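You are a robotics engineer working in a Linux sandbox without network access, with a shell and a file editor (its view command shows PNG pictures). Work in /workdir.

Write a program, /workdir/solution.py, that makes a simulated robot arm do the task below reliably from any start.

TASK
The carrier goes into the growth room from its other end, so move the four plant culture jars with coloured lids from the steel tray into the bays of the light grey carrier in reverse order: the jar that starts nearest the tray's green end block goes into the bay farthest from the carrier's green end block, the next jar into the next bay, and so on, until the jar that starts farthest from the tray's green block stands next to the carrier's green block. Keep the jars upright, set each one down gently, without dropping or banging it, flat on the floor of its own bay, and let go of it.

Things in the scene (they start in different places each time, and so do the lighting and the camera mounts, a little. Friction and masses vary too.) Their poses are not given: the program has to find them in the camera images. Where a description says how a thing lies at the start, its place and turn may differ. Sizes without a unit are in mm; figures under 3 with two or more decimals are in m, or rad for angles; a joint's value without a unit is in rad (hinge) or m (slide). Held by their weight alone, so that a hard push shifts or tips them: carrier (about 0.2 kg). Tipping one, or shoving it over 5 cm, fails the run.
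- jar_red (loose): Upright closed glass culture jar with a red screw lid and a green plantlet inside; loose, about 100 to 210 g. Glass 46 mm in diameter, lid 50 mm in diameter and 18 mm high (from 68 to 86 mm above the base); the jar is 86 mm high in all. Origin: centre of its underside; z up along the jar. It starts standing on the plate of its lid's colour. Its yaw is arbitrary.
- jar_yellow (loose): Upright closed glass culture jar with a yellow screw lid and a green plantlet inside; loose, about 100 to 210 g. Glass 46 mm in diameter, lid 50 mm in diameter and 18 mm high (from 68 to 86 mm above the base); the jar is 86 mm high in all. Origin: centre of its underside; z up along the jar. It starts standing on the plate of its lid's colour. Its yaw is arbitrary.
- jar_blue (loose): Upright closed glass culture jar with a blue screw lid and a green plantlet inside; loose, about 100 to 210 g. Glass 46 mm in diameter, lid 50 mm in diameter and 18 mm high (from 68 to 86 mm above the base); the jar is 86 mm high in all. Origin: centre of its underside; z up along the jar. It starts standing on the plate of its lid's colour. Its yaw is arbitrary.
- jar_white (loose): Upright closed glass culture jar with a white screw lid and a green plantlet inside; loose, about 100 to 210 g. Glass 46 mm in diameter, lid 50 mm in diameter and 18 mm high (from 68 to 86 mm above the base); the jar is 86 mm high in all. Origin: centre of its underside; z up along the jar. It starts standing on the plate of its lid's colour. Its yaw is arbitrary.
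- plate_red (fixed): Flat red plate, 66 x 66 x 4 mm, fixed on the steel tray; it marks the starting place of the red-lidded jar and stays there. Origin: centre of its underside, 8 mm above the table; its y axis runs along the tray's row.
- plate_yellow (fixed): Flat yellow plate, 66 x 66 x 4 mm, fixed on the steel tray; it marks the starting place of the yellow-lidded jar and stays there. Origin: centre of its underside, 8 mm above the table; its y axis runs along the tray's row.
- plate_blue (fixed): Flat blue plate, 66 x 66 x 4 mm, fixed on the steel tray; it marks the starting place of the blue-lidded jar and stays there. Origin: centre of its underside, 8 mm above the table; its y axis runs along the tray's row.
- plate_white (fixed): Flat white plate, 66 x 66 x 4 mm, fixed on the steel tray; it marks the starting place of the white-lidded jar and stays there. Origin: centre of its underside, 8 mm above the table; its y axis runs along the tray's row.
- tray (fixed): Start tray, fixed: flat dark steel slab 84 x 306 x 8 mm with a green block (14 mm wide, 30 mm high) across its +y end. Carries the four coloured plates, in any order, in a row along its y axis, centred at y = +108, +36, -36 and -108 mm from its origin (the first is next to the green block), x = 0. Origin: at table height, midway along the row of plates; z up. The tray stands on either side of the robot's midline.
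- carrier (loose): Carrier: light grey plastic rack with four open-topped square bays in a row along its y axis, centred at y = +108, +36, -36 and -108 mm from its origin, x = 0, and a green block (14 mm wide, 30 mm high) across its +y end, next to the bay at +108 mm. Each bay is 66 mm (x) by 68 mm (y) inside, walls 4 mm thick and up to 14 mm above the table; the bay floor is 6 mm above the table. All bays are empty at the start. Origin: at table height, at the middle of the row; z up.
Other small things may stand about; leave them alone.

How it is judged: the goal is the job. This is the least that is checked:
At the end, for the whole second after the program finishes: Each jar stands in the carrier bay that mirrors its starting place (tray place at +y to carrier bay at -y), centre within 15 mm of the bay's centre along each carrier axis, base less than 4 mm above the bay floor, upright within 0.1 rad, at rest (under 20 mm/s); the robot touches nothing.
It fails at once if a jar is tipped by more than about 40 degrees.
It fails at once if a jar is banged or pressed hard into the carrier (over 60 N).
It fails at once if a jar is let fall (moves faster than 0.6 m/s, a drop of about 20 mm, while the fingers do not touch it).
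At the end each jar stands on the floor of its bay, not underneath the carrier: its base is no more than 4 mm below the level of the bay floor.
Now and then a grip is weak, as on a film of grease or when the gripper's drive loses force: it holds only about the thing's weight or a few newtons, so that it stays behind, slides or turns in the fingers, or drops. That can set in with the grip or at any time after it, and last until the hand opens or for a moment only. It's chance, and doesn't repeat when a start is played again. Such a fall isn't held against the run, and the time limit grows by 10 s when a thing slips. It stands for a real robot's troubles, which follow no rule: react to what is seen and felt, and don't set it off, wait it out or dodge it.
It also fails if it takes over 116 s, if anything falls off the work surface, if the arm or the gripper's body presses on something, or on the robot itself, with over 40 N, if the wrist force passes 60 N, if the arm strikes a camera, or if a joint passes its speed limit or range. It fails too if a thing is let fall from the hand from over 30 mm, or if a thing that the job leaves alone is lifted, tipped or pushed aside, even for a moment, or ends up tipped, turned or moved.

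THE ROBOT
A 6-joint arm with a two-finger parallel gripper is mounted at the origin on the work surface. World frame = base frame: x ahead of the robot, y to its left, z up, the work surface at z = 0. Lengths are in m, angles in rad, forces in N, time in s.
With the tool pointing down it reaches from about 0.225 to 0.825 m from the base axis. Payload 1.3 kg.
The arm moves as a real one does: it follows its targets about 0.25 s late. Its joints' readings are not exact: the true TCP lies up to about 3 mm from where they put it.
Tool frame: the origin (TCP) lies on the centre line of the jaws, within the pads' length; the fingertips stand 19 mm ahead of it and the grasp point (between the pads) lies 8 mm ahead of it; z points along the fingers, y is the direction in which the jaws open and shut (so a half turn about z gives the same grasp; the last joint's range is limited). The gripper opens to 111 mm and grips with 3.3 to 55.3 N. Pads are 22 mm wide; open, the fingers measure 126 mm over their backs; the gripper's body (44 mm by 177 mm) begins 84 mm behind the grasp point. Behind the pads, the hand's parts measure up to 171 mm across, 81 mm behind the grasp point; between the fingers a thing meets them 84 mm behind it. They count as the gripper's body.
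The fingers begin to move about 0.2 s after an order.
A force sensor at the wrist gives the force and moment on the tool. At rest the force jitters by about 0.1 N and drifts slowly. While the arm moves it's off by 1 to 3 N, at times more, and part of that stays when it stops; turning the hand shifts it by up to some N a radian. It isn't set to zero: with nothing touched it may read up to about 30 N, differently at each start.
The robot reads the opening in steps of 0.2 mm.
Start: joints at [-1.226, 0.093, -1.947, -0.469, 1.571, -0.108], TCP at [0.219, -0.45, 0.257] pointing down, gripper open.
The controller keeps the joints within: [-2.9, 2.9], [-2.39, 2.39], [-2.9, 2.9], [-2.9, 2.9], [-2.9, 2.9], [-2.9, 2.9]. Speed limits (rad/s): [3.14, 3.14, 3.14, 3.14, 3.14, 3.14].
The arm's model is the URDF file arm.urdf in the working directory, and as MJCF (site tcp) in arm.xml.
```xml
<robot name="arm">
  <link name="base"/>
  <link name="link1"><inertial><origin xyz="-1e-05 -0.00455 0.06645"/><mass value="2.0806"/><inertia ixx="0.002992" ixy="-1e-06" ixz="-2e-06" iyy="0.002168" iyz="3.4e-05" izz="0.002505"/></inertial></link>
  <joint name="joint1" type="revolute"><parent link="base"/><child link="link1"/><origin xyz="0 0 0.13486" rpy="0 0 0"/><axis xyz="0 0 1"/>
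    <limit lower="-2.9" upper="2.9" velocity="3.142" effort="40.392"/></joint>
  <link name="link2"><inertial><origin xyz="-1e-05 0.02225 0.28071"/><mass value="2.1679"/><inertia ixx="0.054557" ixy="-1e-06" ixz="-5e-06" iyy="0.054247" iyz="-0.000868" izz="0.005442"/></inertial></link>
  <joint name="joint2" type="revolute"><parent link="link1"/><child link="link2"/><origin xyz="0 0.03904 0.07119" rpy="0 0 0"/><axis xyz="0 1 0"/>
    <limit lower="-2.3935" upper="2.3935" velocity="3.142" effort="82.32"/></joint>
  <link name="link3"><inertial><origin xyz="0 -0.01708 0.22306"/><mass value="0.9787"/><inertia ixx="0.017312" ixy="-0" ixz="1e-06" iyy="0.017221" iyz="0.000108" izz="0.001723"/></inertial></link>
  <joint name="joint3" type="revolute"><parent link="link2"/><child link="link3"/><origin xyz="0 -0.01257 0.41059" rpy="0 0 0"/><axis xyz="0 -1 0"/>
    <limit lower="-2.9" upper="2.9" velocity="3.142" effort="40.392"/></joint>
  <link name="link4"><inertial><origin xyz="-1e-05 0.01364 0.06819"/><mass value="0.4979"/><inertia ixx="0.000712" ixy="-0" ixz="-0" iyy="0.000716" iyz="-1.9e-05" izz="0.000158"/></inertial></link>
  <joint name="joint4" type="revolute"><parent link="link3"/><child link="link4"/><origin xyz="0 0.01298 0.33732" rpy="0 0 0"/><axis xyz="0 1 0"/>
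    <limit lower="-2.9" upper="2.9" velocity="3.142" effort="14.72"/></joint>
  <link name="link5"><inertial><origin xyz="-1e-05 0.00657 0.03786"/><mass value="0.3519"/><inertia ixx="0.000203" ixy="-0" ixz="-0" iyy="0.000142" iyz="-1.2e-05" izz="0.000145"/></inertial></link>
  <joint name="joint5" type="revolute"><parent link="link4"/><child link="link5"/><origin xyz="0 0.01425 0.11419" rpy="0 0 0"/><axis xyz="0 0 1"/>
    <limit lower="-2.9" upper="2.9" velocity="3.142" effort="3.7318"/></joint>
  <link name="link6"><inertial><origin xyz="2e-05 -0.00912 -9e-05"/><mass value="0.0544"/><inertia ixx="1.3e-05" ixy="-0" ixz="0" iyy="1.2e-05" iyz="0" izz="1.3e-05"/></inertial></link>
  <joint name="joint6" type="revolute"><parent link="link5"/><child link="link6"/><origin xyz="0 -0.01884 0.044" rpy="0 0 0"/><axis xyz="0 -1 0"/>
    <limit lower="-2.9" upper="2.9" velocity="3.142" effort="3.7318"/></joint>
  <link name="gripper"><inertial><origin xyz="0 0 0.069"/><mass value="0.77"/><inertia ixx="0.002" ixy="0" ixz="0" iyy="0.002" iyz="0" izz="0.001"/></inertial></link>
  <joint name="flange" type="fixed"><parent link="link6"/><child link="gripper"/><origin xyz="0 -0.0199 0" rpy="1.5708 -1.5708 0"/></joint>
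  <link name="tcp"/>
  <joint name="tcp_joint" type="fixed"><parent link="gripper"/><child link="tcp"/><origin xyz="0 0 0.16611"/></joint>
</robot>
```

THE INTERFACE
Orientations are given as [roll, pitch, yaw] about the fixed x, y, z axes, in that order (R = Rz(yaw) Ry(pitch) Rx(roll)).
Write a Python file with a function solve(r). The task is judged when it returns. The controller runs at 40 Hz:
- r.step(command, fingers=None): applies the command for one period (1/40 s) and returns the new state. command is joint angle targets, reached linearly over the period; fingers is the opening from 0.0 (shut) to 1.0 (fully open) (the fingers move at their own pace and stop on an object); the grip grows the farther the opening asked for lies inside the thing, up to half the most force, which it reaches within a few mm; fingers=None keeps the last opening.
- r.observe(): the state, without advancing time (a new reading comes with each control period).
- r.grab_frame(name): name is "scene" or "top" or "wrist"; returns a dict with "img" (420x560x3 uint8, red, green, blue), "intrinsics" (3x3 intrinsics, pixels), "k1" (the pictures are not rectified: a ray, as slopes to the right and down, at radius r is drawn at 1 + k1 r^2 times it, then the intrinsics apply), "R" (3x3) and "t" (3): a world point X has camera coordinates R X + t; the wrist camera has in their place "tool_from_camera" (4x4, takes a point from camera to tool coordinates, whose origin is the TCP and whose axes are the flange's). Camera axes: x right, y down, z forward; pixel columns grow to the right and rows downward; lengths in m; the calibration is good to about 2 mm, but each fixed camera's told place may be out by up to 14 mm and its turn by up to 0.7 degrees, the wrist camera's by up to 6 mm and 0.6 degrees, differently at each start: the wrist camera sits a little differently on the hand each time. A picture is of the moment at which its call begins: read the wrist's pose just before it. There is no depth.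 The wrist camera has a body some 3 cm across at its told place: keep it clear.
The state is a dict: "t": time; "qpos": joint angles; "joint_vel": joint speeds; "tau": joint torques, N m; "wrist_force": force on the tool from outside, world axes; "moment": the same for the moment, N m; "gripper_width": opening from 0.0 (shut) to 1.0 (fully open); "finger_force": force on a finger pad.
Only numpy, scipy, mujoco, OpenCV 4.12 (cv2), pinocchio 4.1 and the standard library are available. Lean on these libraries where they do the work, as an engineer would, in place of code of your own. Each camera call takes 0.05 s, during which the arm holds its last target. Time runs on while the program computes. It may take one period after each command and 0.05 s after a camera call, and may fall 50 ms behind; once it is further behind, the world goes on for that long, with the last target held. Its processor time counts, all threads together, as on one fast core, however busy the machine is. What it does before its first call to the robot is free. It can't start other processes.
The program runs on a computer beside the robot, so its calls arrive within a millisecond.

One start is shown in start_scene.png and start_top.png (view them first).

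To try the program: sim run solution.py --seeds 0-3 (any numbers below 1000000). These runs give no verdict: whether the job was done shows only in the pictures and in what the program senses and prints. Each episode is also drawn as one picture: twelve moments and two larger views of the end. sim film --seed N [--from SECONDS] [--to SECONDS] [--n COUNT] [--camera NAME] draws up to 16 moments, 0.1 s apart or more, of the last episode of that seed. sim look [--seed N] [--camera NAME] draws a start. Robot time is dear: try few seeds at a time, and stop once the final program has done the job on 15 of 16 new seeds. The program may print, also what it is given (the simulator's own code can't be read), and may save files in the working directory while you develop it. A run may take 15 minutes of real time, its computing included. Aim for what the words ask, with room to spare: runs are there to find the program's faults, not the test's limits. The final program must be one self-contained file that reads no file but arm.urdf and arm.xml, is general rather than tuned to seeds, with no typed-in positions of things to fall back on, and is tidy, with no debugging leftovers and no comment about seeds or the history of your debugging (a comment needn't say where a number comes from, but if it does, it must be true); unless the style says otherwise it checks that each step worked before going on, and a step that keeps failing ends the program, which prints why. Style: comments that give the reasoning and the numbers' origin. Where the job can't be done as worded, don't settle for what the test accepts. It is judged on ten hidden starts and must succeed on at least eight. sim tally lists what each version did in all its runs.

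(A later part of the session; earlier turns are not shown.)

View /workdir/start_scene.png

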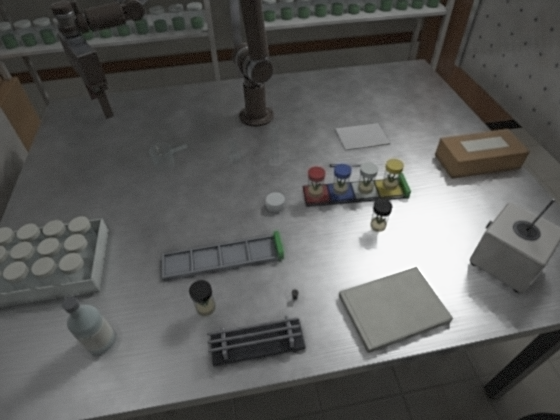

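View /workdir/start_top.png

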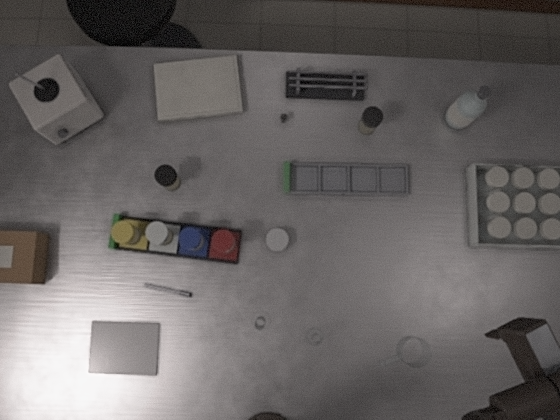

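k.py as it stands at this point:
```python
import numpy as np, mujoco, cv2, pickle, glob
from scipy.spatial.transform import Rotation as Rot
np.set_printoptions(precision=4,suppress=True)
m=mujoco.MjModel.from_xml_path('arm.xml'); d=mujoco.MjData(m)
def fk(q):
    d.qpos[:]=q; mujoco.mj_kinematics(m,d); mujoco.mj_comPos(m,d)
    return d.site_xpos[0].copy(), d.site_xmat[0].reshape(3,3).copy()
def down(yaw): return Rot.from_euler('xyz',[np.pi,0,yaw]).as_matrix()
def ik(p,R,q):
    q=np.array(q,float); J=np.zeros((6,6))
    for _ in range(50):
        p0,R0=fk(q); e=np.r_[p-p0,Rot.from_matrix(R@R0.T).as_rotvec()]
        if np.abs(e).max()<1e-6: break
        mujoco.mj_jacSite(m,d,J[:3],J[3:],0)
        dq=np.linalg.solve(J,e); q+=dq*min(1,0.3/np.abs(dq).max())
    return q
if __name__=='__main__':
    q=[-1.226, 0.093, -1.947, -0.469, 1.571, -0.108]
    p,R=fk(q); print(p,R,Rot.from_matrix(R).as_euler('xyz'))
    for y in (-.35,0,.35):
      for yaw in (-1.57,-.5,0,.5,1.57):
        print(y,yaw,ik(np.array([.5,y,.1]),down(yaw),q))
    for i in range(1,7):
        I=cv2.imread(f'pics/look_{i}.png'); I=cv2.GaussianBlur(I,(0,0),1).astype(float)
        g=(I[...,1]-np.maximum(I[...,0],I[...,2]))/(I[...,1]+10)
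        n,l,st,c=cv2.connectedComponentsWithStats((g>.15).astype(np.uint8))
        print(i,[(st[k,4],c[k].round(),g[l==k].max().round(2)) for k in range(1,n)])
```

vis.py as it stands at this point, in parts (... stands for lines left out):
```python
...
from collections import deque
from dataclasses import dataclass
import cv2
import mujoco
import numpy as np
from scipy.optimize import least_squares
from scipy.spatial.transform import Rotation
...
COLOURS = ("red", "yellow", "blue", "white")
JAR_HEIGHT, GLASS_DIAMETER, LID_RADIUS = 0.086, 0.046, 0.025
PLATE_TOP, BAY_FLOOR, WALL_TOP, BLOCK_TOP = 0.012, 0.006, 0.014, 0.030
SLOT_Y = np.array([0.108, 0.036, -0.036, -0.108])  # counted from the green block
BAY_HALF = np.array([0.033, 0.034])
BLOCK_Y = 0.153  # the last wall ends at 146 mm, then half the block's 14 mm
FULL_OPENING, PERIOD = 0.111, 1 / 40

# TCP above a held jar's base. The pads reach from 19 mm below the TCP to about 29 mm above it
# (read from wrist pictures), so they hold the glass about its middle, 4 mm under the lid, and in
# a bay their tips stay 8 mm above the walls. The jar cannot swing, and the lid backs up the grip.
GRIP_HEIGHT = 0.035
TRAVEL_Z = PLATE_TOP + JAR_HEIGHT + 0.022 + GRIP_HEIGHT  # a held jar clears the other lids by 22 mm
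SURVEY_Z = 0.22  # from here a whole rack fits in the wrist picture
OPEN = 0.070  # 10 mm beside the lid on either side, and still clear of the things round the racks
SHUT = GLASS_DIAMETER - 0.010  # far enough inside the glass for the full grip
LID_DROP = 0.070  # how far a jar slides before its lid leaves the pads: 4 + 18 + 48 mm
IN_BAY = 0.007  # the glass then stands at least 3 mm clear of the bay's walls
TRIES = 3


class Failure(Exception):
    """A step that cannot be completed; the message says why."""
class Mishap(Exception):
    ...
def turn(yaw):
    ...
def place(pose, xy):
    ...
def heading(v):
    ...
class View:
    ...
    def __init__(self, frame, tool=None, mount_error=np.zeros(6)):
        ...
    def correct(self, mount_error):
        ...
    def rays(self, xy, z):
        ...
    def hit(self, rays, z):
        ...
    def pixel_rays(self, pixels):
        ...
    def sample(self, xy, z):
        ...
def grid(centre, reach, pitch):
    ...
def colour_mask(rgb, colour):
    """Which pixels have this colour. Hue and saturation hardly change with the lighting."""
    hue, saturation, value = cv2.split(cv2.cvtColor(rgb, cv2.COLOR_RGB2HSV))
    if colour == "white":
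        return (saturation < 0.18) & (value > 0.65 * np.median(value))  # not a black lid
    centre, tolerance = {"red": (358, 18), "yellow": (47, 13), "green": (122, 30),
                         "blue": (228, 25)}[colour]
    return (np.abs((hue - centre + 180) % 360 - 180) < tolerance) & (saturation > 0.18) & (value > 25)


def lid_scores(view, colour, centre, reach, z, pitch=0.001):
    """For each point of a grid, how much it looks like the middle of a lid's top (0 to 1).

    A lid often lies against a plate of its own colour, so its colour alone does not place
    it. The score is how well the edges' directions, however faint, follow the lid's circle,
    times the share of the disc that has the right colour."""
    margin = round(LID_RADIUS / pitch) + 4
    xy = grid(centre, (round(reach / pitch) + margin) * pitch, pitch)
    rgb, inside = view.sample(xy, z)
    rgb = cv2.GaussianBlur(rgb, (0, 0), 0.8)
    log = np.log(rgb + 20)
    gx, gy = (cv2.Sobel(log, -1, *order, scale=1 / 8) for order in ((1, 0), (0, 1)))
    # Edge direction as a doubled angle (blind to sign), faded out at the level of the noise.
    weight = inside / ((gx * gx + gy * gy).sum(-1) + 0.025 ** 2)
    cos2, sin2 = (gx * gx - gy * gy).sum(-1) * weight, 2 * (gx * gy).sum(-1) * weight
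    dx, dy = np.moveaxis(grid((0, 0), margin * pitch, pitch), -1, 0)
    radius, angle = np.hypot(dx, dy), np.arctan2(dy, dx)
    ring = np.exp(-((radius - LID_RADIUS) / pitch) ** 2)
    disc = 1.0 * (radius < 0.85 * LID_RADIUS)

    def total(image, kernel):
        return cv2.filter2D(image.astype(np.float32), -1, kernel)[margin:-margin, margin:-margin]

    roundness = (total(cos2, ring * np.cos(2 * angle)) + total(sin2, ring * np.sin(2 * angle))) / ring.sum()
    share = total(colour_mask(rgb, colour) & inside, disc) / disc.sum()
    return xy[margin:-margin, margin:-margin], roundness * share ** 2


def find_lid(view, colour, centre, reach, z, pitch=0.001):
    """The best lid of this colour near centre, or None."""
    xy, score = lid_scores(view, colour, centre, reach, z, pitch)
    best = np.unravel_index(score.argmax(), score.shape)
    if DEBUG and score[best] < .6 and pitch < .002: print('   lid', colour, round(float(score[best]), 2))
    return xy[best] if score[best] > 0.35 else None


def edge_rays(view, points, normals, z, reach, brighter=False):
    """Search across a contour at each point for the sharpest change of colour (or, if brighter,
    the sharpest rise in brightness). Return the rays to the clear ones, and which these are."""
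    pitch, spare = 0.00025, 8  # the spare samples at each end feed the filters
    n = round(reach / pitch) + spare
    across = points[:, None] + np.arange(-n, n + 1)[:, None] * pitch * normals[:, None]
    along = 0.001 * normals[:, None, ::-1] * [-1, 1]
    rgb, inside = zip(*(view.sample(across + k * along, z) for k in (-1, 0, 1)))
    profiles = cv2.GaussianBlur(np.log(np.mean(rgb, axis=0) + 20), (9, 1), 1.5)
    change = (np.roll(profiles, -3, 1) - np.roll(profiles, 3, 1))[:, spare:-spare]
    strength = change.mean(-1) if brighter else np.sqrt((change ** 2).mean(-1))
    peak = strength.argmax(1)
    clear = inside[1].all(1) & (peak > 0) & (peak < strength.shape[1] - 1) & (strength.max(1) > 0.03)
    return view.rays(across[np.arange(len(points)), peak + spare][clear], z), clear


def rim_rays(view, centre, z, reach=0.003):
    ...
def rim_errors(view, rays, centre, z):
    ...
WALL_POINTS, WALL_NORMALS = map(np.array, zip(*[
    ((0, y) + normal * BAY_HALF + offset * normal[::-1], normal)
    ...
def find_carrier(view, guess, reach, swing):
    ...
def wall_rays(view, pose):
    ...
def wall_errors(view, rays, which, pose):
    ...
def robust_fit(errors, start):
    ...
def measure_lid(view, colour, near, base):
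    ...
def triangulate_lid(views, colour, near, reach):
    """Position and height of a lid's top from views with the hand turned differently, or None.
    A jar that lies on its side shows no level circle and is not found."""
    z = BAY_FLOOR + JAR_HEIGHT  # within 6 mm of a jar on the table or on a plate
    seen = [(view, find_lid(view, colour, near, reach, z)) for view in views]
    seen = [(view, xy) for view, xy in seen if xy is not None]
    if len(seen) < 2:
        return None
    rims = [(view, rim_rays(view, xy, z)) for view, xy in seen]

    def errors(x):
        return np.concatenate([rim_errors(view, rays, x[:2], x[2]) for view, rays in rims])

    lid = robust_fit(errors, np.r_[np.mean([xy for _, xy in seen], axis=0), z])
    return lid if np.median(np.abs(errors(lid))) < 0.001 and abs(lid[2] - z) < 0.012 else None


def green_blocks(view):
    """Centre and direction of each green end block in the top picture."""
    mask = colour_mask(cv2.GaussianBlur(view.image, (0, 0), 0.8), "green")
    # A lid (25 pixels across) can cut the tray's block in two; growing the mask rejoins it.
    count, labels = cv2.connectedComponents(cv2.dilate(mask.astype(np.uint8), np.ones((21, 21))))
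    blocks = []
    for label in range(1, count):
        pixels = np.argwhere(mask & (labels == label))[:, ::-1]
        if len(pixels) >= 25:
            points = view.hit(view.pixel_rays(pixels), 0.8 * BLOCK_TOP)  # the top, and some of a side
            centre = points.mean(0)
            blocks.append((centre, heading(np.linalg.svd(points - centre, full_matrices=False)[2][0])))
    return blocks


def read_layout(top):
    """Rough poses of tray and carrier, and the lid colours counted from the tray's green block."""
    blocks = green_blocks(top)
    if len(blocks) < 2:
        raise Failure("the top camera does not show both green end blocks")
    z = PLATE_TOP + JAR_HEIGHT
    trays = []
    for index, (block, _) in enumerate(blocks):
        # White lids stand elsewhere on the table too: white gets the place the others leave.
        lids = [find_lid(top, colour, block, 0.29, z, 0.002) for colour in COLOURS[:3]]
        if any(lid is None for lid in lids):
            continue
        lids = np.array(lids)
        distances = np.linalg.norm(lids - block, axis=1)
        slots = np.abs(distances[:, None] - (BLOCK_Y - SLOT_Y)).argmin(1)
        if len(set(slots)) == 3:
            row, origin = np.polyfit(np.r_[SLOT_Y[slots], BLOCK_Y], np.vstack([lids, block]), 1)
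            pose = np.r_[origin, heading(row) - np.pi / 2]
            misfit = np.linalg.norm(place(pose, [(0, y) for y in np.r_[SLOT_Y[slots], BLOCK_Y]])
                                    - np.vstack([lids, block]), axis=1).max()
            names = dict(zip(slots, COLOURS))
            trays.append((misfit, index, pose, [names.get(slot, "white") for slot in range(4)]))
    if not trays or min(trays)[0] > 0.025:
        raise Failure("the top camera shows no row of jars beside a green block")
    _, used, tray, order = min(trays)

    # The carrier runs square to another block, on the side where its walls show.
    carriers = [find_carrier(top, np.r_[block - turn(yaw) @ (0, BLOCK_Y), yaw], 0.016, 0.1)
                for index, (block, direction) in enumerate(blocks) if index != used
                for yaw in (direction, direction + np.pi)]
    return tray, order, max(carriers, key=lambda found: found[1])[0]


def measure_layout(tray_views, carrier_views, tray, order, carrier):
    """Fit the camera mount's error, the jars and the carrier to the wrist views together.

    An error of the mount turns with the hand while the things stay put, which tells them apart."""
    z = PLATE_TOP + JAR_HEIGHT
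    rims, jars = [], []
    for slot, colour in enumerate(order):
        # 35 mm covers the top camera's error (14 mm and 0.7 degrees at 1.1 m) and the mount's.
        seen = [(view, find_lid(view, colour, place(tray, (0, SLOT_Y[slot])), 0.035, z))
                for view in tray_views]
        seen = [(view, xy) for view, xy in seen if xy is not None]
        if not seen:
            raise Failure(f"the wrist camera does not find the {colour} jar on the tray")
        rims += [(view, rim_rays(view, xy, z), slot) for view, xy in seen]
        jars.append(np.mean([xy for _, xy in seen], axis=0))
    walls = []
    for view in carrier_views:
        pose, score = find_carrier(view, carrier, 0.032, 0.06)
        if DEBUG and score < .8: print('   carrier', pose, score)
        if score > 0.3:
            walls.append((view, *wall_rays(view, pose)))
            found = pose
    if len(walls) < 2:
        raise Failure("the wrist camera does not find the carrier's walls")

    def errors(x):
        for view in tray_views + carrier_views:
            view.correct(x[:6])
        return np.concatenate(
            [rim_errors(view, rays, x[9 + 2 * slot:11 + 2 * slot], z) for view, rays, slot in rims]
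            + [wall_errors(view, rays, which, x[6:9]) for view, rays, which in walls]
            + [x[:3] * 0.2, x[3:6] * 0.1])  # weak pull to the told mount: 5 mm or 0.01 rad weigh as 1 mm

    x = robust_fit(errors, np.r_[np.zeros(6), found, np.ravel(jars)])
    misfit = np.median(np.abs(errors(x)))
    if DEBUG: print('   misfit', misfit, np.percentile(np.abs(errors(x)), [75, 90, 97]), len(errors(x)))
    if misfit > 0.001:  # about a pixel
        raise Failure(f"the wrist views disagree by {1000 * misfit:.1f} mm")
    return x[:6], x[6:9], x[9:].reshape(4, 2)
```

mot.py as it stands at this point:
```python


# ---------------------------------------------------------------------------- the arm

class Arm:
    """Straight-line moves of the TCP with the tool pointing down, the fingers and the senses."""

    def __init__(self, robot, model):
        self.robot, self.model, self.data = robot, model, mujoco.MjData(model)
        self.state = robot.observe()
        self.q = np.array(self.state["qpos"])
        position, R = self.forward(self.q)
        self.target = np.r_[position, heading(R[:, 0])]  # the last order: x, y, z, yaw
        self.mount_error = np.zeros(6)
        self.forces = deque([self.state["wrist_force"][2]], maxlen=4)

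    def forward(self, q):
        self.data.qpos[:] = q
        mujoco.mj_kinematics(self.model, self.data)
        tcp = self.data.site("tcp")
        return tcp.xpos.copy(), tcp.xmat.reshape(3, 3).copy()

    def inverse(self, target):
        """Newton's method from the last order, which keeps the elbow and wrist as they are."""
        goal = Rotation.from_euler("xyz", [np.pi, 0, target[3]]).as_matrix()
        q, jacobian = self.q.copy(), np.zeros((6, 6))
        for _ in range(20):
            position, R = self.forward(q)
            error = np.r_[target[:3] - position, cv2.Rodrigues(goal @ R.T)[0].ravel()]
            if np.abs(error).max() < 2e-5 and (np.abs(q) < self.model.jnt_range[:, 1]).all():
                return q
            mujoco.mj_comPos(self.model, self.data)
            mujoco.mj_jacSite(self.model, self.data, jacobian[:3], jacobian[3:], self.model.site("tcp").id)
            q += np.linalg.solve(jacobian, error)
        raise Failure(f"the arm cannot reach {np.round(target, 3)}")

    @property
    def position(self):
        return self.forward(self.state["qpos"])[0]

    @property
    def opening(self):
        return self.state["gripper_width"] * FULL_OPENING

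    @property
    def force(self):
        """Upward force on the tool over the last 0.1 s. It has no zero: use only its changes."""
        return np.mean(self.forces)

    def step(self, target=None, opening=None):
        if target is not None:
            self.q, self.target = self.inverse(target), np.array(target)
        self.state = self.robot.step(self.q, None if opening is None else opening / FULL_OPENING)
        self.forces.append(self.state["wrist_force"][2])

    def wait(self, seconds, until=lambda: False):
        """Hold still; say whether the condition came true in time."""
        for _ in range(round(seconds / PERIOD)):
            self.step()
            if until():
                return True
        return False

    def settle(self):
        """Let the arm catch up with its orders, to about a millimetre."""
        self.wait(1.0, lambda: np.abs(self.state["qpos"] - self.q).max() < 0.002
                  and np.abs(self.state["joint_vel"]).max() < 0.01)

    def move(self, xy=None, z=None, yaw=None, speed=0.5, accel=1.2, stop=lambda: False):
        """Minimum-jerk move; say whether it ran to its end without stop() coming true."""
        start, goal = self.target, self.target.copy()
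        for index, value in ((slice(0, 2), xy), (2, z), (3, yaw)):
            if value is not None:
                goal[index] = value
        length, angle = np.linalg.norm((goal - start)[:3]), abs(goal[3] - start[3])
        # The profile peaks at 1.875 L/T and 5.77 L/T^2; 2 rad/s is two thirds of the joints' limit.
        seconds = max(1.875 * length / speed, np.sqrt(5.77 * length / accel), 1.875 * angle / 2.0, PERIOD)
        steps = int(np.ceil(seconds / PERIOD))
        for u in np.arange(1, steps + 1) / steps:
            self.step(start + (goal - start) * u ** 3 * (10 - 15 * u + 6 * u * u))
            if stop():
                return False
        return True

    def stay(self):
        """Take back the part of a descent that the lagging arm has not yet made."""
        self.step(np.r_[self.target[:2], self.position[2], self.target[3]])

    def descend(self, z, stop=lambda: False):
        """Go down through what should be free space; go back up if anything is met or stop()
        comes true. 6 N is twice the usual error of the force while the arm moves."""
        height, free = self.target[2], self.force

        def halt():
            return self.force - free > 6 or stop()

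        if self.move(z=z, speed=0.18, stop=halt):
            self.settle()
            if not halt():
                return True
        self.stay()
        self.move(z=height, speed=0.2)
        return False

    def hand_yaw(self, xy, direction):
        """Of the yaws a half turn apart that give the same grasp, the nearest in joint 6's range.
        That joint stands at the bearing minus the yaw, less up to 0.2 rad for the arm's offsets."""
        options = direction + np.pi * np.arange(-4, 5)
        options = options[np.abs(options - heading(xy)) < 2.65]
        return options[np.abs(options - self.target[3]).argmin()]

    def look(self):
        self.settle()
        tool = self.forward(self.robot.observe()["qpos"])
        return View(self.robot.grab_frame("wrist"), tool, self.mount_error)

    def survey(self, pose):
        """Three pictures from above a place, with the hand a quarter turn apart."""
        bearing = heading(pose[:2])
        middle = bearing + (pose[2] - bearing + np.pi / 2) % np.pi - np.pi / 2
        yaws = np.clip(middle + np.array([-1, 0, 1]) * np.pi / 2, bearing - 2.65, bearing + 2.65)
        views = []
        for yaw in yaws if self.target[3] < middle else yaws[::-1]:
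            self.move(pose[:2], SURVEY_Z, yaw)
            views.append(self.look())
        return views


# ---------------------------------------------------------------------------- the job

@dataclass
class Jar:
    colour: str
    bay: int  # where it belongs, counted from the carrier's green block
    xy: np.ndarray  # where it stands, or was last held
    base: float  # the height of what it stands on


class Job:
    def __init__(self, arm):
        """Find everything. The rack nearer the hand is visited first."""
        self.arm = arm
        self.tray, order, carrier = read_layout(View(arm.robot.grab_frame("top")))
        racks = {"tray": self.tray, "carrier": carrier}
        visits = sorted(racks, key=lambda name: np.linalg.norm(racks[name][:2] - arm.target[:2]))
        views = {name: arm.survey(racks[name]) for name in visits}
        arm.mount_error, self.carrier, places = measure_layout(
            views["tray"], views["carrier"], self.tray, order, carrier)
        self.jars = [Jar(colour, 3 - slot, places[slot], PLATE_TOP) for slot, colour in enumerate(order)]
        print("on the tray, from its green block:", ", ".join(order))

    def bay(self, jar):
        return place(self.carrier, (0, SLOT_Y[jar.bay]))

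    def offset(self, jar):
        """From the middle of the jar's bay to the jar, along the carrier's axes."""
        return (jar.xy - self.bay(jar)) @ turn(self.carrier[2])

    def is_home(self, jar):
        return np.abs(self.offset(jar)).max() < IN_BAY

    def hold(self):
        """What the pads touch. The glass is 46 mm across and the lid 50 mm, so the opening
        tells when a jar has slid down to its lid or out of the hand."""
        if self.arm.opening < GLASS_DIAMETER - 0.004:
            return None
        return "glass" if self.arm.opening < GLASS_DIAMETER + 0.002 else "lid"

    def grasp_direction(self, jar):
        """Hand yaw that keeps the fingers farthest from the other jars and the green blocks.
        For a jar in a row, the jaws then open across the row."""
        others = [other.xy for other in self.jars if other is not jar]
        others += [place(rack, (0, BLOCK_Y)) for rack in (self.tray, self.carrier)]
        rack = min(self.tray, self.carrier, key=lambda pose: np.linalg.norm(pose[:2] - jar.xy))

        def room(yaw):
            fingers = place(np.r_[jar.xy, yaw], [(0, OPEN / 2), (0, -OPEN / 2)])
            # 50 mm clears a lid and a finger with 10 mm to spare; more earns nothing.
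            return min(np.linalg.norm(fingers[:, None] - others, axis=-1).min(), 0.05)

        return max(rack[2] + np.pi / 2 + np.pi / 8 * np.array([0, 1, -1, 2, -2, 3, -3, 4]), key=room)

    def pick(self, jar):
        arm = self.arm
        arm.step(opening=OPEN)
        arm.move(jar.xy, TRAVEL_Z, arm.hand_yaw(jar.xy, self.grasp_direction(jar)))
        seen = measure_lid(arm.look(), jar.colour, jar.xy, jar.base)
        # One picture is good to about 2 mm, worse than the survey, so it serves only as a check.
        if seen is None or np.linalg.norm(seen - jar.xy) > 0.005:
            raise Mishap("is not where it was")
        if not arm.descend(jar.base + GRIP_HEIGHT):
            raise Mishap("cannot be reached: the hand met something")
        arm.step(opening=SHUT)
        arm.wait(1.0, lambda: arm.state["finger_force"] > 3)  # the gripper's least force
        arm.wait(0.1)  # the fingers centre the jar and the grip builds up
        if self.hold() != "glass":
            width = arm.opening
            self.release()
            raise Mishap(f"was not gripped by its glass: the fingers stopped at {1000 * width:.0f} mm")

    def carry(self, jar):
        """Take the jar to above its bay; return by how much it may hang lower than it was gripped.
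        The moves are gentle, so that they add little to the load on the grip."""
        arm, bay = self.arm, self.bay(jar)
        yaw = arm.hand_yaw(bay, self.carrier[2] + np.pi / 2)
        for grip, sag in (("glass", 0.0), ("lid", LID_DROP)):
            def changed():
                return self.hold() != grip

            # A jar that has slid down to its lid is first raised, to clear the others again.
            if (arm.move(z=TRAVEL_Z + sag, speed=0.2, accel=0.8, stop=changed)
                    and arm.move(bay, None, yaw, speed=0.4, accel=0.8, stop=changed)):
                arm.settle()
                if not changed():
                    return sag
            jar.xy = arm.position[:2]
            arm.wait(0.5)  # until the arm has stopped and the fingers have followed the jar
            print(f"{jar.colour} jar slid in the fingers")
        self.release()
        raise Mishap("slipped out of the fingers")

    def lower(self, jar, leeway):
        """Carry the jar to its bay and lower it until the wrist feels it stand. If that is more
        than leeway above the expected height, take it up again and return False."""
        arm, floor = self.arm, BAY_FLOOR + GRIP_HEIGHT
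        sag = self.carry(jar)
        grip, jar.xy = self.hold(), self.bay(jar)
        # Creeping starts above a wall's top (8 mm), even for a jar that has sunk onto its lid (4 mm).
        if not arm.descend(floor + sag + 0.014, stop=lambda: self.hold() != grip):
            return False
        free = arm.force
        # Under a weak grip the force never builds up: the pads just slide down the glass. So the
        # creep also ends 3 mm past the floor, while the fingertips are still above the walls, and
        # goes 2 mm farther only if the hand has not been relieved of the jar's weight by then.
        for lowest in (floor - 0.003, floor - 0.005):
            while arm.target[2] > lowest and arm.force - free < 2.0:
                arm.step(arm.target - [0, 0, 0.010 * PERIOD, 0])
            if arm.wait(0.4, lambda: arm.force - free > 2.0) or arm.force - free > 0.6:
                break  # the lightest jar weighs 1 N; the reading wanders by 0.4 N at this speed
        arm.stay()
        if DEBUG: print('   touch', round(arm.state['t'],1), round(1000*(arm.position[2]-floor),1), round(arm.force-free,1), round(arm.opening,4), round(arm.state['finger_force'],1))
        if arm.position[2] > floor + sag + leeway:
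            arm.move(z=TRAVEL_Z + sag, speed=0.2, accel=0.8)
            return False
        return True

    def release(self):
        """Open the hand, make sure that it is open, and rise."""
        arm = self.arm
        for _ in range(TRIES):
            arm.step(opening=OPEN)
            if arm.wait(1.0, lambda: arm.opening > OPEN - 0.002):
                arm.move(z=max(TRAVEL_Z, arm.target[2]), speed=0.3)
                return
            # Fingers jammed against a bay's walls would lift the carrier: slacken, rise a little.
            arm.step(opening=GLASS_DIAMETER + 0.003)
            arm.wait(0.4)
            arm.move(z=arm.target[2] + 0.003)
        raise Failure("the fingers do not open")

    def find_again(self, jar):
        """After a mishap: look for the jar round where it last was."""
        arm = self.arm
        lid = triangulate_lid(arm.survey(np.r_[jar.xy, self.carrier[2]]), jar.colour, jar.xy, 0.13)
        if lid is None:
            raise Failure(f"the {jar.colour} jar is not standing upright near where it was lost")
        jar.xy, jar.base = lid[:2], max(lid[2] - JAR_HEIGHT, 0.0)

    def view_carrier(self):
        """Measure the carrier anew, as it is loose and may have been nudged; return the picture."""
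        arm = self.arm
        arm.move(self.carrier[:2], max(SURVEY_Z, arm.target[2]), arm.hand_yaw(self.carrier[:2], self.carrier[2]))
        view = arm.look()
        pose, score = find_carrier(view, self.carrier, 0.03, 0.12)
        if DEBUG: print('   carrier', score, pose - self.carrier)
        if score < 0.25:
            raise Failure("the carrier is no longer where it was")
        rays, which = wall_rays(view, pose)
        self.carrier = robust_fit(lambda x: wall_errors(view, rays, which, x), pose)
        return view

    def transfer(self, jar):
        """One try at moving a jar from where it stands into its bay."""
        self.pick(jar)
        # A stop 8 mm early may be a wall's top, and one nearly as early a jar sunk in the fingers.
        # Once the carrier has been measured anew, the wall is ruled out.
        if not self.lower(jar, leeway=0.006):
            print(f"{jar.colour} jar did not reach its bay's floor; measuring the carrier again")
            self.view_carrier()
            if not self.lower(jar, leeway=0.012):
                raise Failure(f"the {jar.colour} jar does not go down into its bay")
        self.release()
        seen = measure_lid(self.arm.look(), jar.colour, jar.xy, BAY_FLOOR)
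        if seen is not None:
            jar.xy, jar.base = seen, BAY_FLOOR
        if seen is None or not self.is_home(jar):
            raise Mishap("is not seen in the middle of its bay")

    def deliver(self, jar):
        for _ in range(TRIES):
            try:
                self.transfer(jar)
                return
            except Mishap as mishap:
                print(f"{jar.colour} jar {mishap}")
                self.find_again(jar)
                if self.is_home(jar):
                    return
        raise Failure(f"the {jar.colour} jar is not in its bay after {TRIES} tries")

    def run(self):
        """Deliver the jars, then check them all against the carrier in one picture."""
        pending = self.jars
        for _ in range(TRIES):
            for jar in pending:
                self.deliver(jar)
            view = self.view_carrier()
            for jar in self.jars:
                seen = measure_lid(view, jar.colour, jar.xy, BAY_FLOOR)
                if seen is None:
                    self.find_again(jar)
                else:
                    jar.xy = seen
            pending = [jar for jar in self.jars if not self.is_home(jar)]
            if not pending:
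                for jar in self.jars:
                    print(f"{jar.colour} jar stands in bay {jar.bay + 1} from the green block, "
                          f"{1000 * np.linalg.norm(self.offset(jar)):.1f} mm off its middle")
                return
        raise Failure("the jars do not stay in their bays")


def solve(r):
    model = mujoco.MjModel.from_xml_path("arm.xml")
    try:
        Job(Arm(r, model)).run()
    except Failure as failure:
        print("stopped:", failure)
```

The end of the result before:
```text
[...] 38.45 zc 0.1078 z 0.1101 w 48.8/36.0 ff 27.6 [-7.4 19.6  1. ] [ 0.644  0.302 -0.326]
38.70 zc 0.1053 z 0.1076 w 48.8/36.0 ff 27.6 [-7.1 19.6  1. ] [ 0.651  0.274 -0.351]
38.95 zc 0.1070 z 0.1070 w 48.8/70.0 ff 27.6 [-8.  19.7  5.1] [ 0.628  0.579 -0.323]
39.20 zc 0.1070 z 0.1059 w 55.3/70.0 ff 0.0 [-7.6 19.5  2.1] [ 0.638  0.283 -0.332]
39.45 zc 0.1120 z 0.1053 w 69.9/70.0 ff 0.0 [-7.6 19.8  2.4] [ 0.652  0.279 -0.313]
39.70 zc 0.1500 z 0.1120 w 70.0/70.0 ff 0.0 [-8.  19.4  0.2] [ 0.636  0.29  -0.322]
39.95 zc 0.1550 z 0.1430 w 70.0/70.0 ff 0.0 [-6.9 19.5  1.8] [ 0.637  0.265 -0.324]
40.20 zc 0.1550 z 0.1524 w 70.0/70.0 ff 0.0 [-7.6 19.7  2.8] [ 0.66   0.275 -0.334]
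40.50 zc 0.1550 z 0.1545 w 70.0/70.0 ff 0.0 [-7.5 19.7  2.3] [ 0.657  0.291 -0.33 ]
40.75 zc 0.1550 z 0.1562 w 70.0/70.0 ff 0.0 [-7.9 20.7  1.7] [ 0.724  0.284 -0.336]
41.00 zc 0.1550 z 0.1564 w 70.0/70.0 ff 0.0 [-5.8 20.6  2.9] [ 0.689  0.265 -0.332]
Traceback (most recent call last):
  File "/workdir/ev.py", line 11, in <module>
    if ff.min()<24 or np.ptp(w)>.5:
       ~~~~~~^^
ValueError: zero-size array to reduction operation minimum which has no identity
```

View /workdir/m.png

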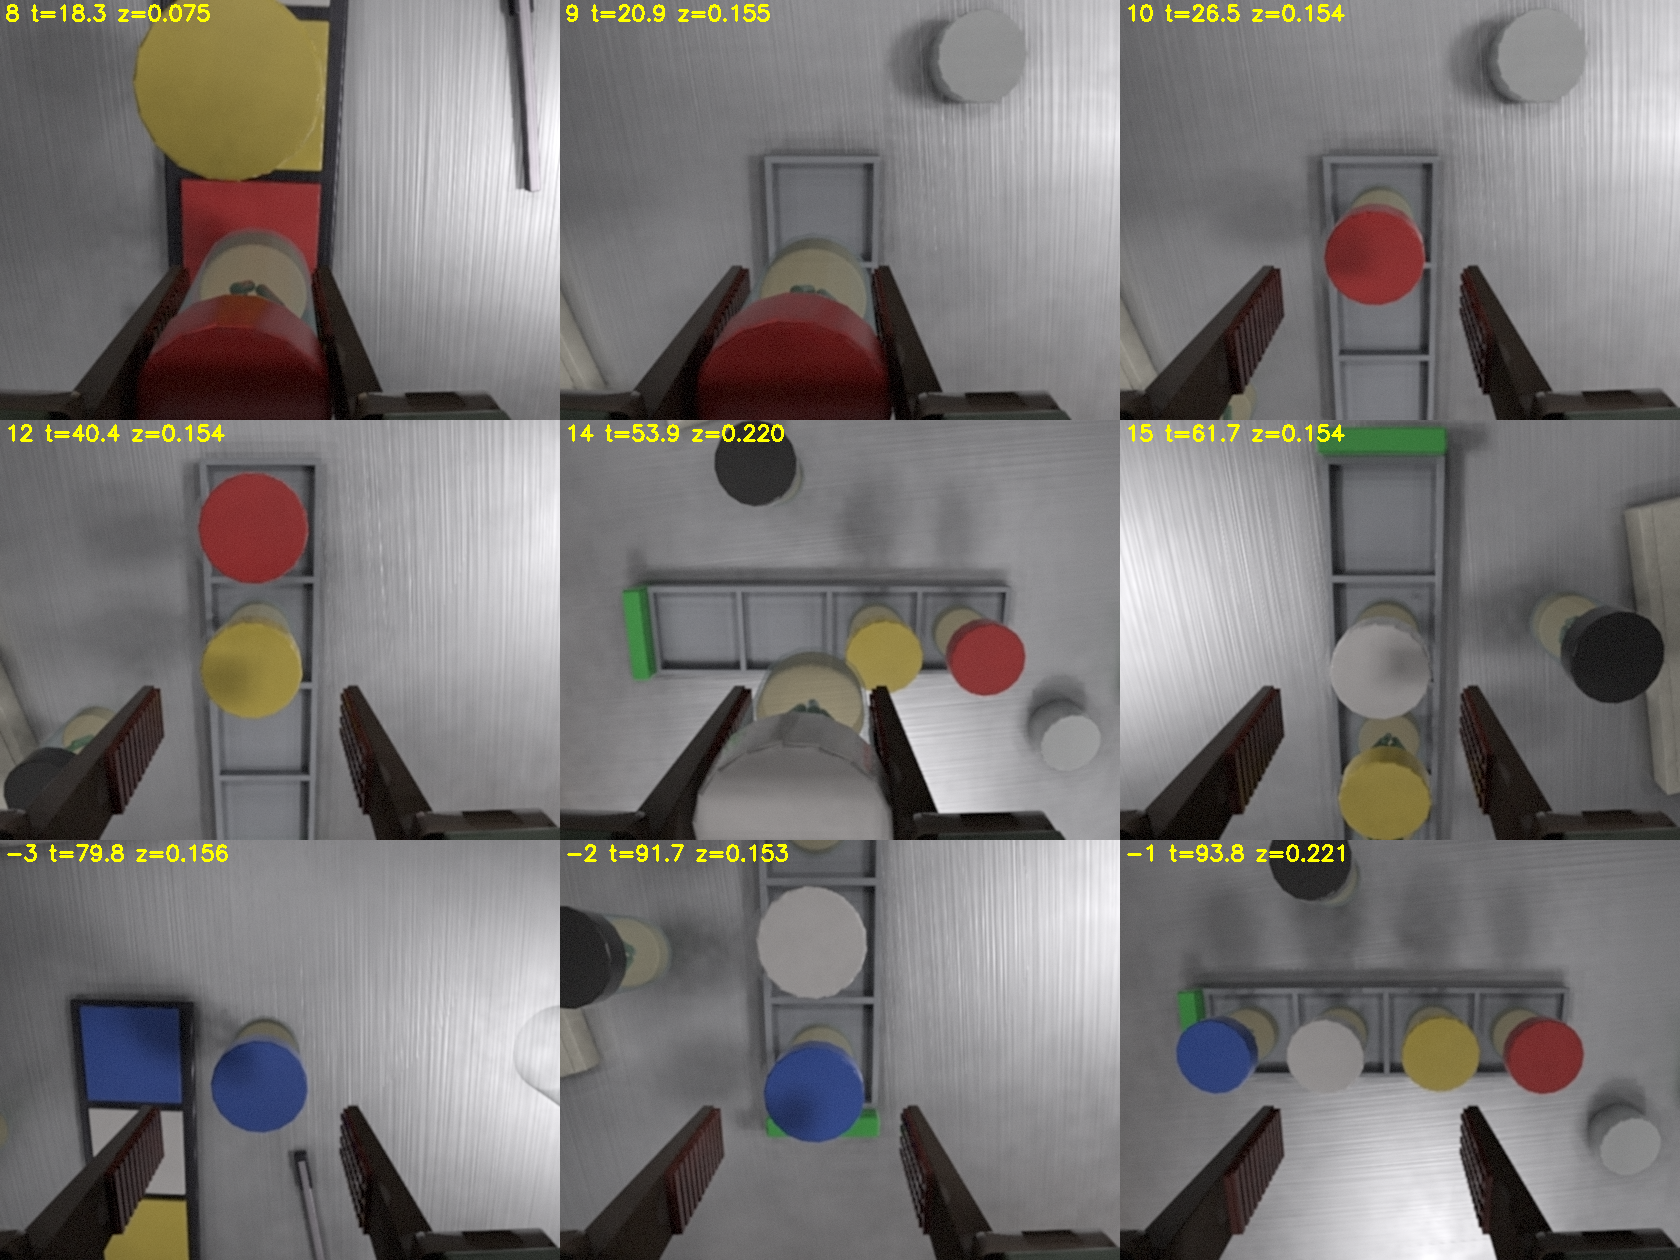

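```bash
cd /workdir; cat > gap.py <<'E'

def _run(self):
    arm = self.arm; print(arm.mount_error)
    for jar in (self.jars[0], self.jars[3]):
        arm.step(opening=OPEN); arm.move(jar.xy, TRAVEL_Z, arm.hand_yaw(jar.xy, self.grasp_direction(jar)))
        for h in (.039, .037, .035):
            arm.descend(PLATE_TOP + h); arm.wait(.3); f=arm.force; arm.step(opening=SHUT); arm.wait(.7); print(h, round(arm.opening, 4), round(arm.force-f,1), end='; ')
            arm.step(opening=.06); arm.wait(.5)
        arm.descend(PLATE_TOP + .028); arm.step(opening=SHUT); arm.wait(.7); z0 = arm.position[2]
        arm.move(z=z0 + .014); arm.settle(); arm.step(opening=.0472); arm.wait(.7); arm.step(opening=SHUT); arm.wait(.5); f = arm.force
        while arm.force - f < 2.5 and arm.target[2] > z0 - .004: arm.step(arm.target - [0, 0, .00025, 0])
        print('slide at 28:', arm.position[2] - z0); arm.stay(); self.release()
Job.run = _run
E
cat vis.py mot.py gap.py rec.py > devgap.py; sim run devgap.py --seeds 6-8 | grep -v "lid\|misfit\|picture"
```

```text
seed 6: ran (41.87 s, 0.32 s of it while the program computed)
  peaks (forces smoothed over 0.04 s; joint_speed as a share of its limit): {'wrist_N': 2.97, 'joint_speed': 0.6}
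  printed:
    on the tray, from its green block: red, yellow, white, blue
    [-0.0013 -0.0022  0.0034 -0.0039  0.0075  0.0005]
    data/r_1799224716611.pkl
seed 7: ran (41.76 s, 0.33 s of it while the program computed)
  peaks (forces smoothed over 0.04 s; joint_speed as a share of its limit): {'wrist_N': 4.03, 'joint_speed': 0.6}
  printed:
    on the tray, from its green block: yellow, white, red, blue
    [-0.0014  0.0025  0.0002  0.003   0.01   -0.0006]
    data/r_1799224717026.pkl
seed 8: ran (41.81 s, 0.33 s of it while the program computed)
  peaks (forces smoothed over 0.04 s; joint_speed as a share of its limit): {'wrist_N': 6.13, 'joint_speed': 0.6}
  printed:
    on the tray, from its green block: red, yellow, blue, white
    [-0.0012  0.003  -0.      0.005   0.0096 -0.0006]
    data/r_1799224716376.pkl
3 run
```

```bash
cd /workdir; cat > t6.py <<'E'
import pickle,sys,numpy as np
from k import fk
for fn in sys.argv[1:]:
    log,fr=pickle.load(open(fn,'rb')); print(fn); cur=[]
    for i,(q,fg,s) in enumerate(log):
        if fg<.4: cur.append(s)
        elif cur:
            a,b=cur[0],cur[-1]; print('  z %.1f -> %.1f  w %.1f dF %.1f ff %.1f'%(1000*fk(a['qpos'])[0][2]-12,1000*fk(b['qpos'])[0][2]-12,b['gripper_width']*111,b['wrist_force'][2]-a['wrist_force'][2],b['finger_force'])); cur=[]
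E
python3 t6.py data/r_1799224716611.pkl data/r_1799224717026.pkl data/r_1799224716376.pkl
```

```text
data/r_1799224716611.pkl
  z 39.1 -> 39.0  w 46.9 dF -0.0 ff 27.6
  z 36.9 -> 37.1  w 46.1 dF 1.1 ff 25.8
  z 35.2 -> 35.2  w 45.5 dF 1.2 ff 26.6
  z 28.3 -> 40.9  w 45.5 dF -1.4 ff 27.6
  z 41.9 -> 33.9  w 45.5 dF 4.5 ff 27.7
  z 39.1 -> 39.0  w 46.9 dF -0.1 ff 27.6
  z 37.0 -> 37.2  w 46.2 dF 0.9 ff 25.8
  z 34.8 -> 34.9  w 45.5 dF 0.3 ff 27.0
  z 28.5 -> 41.2  w 45.5 dF -1.9 ff 27.6
  z 42.2 -> 36.4  w 45.7 dF 3.9 ff 26.3
data/r_1799224717026.pkl
  z 39.2 -> 39.0  w 46.9 dF -0.1 ff 27.7
  z 36.9 -> 37.1  w 46.1 dF 1.1 ff 25.8
  z 35.2 -> 35.2  w 45.5 dF 0.2 ff 26.6
  z 28.3 -> 41.1  w 45.5 dF -1.0 ff 27.6
  z 42.0 -> 36.5  w 45.7 dF 5.3 ff 26.1
  z 39.1 -> 39.0  w 46.9 dF 0.1 ff 27.6
  z 37.0 -> 37.1  w 46.2 dF 1.2 ff 25.7
  z 35.2 -> 35.0  w 45.5 dF 0.4 ff 26.9
  z 28.3 -> 40.9  w 45.5 dF -2.0 ff 27.6
  z 41.9 -> 36.2  w 45.7 dF 5.8 ff 26.1
data/r_1799224716376.pkl
  z 39.1 -> 39.0  w 47.1 dF 0.1 ff 27.6
  z 37.0 -> 37.1  w 46.2 dF 1.1 ff 25.7
  z 35.0 -> 35.0  w 45.5 dF 0.2 ff 27.3
  z 28.2 -> 41.1  w 45.5 dF -1.9 ff 27.6
  z 42.0 -> 36.3  w 45.7 dF 6.3 ff 26.2
  z 39.2 -> 39.1  w 46.9 dF 0.2 ff 27.6
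  z 37.0 -> 37.1  w 46.1 dF 0.6 ff 25.6
  z 35.0 -> 34.9  w 45.5 dF 0.1 ff 27.1
  z 28.3 -> 41.2  w 45.5 dF -1.8 ff 27.6
  z 42.2 -> 36.6  w 45.7 dF 4.7 ff 25.6
```

```bash
cd /workdir; python3 - <<'E'
s=open('vis.py').read()
def rep(a,b):
    global s
    assert a in s,a
    s=s.replace(a,b)
def between(a,b,new):
    global s
    i=s.index(a); j=s.index(b,i); s=s[:i]+new+s[j:]
between("# TCP above a held","TRAVEL_Z =",'''# TCP above a held jar's base. The pads reach from 19 mm below the TCP to 32 mm above it (measured
# by letting a jar sink until its lid rests on them). So they hold the glass about its middle,
# 2 mm under the lid, and in a bay their tips stay 7 mm above the walls. Long pads about the centre
# of mass keep the jar from swinging, and the lid's overhang bears it if friction does not.
GRIP_HEIGHT = 0.034
''')
rep("LID_DROP = 0.070  # how far a jar slides before its lid leaves the pads: 4 + 18 + 48 mm","LID_DROP = JAR_HEIGHT - GRIP_HEIGHT + 0.019  # how far a jar slides before its lid leaves the fingertips")
open('vis.py','w').write(s)
s=open('mot.py').read()
rep("sunk onto its lid (4 mm)","sunk a few mm")
rep('''            print(f"{jar.colour} jar slid in the fingers")
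''','''            if self.hold() != "lid":
                break
            print(f"{jar.colour} jar has slid down to its lid")
''')
open('mot.py','w').write(s)
E
cat > t7.py <<'E'
import pickle,sys,numpy as np,vis
from vis import *
from k import fk
vis.DEBUG=False
for fn in sys.argv[1:]:
    log,fr=pickle.load(open(fn,'rb'))
    tray,order,car=read_layout(View(fr[0][2])); V=[View(f,fk(s['qpos'])) for n,s,f in fr[1:]]
    tv,cv=(V[:3],V[3:6]) if tray[1]<car[1] else (V[3:6],V[:3])
    me,car,jars=measure_layout(tv,cv,tray,order,car)
    for v in V: v.correct(me)
    for k in range(4):
        b=place(car,(0,SLOT_Y[3-k])); f=lambda a:(1000*a@turn(car[2])).round(1)
        print(order[k],'hover',f(measure_lid(V[6+2*k],order[k],jars[k],.012)-jars[k]),'placed',f(measure_lid(V[7+2*k],order[k],b,.006)-b),'final',f(measure_lid(V[-1],order[k],b,.006)-b))
E
python3 t7.py data/r_17992245*
```

```text
yellow hover [-0.7  0.3] placed [ 0.9 -0.6] final [ 0.9 -1.1]
red hover [-0.3 -0.1] placed [ 1.2 -0.8] final [ 2.1 -1.2]
white hover [-0.4  0.6] placed [ 1.3 -0.1] final [ 1.9 -1. ]
blue hover [ 0.1 -0.6] placed [ 1.3 -0.5] final [ 2.4 -1.5]
blue hover [-1.1  0.9] placed [1.5 2. ] final [1.1 2.9]
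red hover [-0.4  0.6] placed [1.3 3.8] final [1.7 3.7]
white hover [-0.1  0.1] placed [1.6 0.9] final [2.1 0.7]
yellow hover [ 1.4 -0.2] placed [1.2 1.3] final [2.4 0.5]
red hover [-0.9  0.3] placed [ 0.9 -0.8] final [1.5 0. ]
white hover [-0.5 -0.1] placed [ 1.7 -0.1] final [ 2.  -0.1]
yellow hover [-0.2 -0.4] placed [ 1.4 -1.2] final [ 2.3 -1.1]
blue hover [ 0.6 -0.5] placed [ 1.5 -1.3] final [ 2.8 -1.7]
white hover [0.  0.5] placed [1.4 1.4] final [1.9 1.7]
blue hover [-0.4  0.4] placed [1.3 2. ] final [2. 2.]
yellow hover [-0.3  0.4] placed [0.4 1.8] final [1.3 1.7]
red hover [-0.1 -0.5] placed [0.7 0.5] final [1.3 0.1]
```

```bash
cd /workdir; cat vis.py mot.py | grep -v "if DEBUG" > solution.py; python3 - <<'E'
s=open('solution.py').read()
def rep(a,b):
    global s
    assert a in s,a
    s=s.replace(a,b)
rep("0.65 * np.median(value)","0.55 * np.median(value)")
rep('''"""Which pixels have this colour. Hue and saturation hardly change with the lighting."""''','''"""Which pixels have this colour. The hues (degrees) were read from the cameras' pictures, where
    coloured things show a saturation of 0.29 or more and white lids one under 0.1."""''')
rep("    return xy[best] if score[best] > 0.35 else None","    return xy[best] if score[best] > 0.35 else None  # a lid in full view scores about 0.6 to 0.9")
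rep("(25 pixels across)","(some 23 pixels across)")
rep("# 35 mm covers the top camera's error (14 mm and 0.7 degrees at 1.1 m) and the mount's.\n        ","")
rep("SLOT_Y[slot])), 0.035, z))","SLOT_Y[slot])), reach, z))")
rep("carrier, 0.032, 0.06)","carrier, reach, 0.06)")
rep("    rims, jars = [], []\n","    reach = 0.04  # the top camera's error (14 mm and 0.7 degrees at 1.1 m) plus the wrist camera's\n    rims, jars = [], []\n")
rep("jars.append(np.mean(","jars.append(np.median(")
rep("        if score > 0.3:\n","        if score > 0.5:  # the empty carrier scores about 0.9\n")
rep("        if score < 0.25:\n","        if score < 0.3:  # with all four jars hiding walls it scores about 0.65\n")
rep("min(trays)[0] > 0.025:","min(trays)[0] > 0.025:  # a third of the row's pitch")
rep("self.hold()","self.holding()"); rep("def hold(self)","def holding(self)")
rep('''    lid = robust_fit(errors, np.r_[np.mean([xy for _, xy in seen], axis=0), z])
''','''    lid = robust_fit(errors, np.r_[np.mean([xy for _, xy in seen], axis=0), z])
    # A true lid fits to a pixel (about 1 mm) and at a jar's height; other round things do not.
''')
rep('''        """After a mishap: look for the jar round where it last was."""''','''        """After a mishap: look for the jar round where it last was, as far as the views overlap."""''')
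rep("    clear = inside[1].all(1)","    # A peak at the end of the search, or under 3 % of contrast, is no edge.\n    clear = inside[1].all(1)")
rep("    log = np.log(rgb + 20)\n","    log = np.log(rgb + 20)  # contrast regardless of the lighting; the 20 damps noise in the dark\n")
open('solution.py','w').write(s)
E
python3 -m pyflakes solution.py 2>/dev/null; rm pics/look_*; for s in $(seq 20 39); do sim look --seed $s --camera top >/dev/null; done
cat > t8.py <<'E'
import pickle,glob,cv2,numpy as np
from solution import *
f=dict(pickle.load(open(sorted(glob.glob('data/s_*'))[0],'rb'))['top']); out=[]
for fn in sorted(glob.glob('pics/look_*')):
    I=cv2.imread(fn); f['img']=I[...,::-1].copy(); v=View(f); tray,order,car=read_layout(v)
    for pose,z,names in ((tray,.098,order),(car,.006,order[::-1])):
        for y,n in zip(SLOT_Y,names):
            p=(v.K@v.rays(place(pose,(0,y)),z))[:2]; cv2.putText(I,n[0].upper(),(int(p[0])-5,int(p[1])+5),0,.5,(0,0,0),2)
    out.append(I[110:330,60:480]); print(tray.round(2),car.round(2))
cv2.imwrite('m.png',np.vstack([np.hstack(out[k:k+4]) for k in range(0,20,4)]))
E
python3 t8.py
```

View /workdir/m.png

```text
[0.52 0.28 0.23] [ 0.55 -0.21  0.23]
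[ 0.58 -0.21 -0.2 ] [0.57 0.23 6.11]
[0.46 0.19 0.05] [ 0.45 -0.22  6.04]
[ 0.55 -0.23 -0.01] [0.46 0.21 0.23]
[ 0.55 -0.27  0.13] [0.5  0.23 6.09]
[ 0.52  0.25 -0.04] [ 0.57 -0.18  6.11]
[ 0.59 -0.19 -0.26] [0.45 0.21 0.28]
[ 0.42 -0.23 -0.09] [0.48 0.26 6.25]
[ 0.47 -0.18  0.13] [0.52 0.28 6.1 ]
[0.51 0.21 0.01] [ 0.57 -0.2   6.09]
[ 0.5   0.21 -0.03] [ 0.44 -0.17  0.15]
[ 0.48  0.25 -0.12] [ 0.47 -0.28  0.03]
[ 0.47 -0.24  0.07] [0.5  0.28 0.24]
[0.41 0.24 0.36] [ 0.47 -0.26  0.28]
[ 0.48 -0.19 -0.05] [0.51 0.3  0.23]
[0.46 0.19 0.16] [ 0.54 -0.26  6.07]
[ 0.51 -0.25  0.07] [0.55 0.2  0.  ]
[ 0.57  0.26 -0.03] [ 0.51 -0.19  6.15]
[0.49 0.29 0.1 ] [ 0.5  -0.22  0.31]
[ 0.58 -0.16 -0.21] [0.54 0.22 6.09]
```

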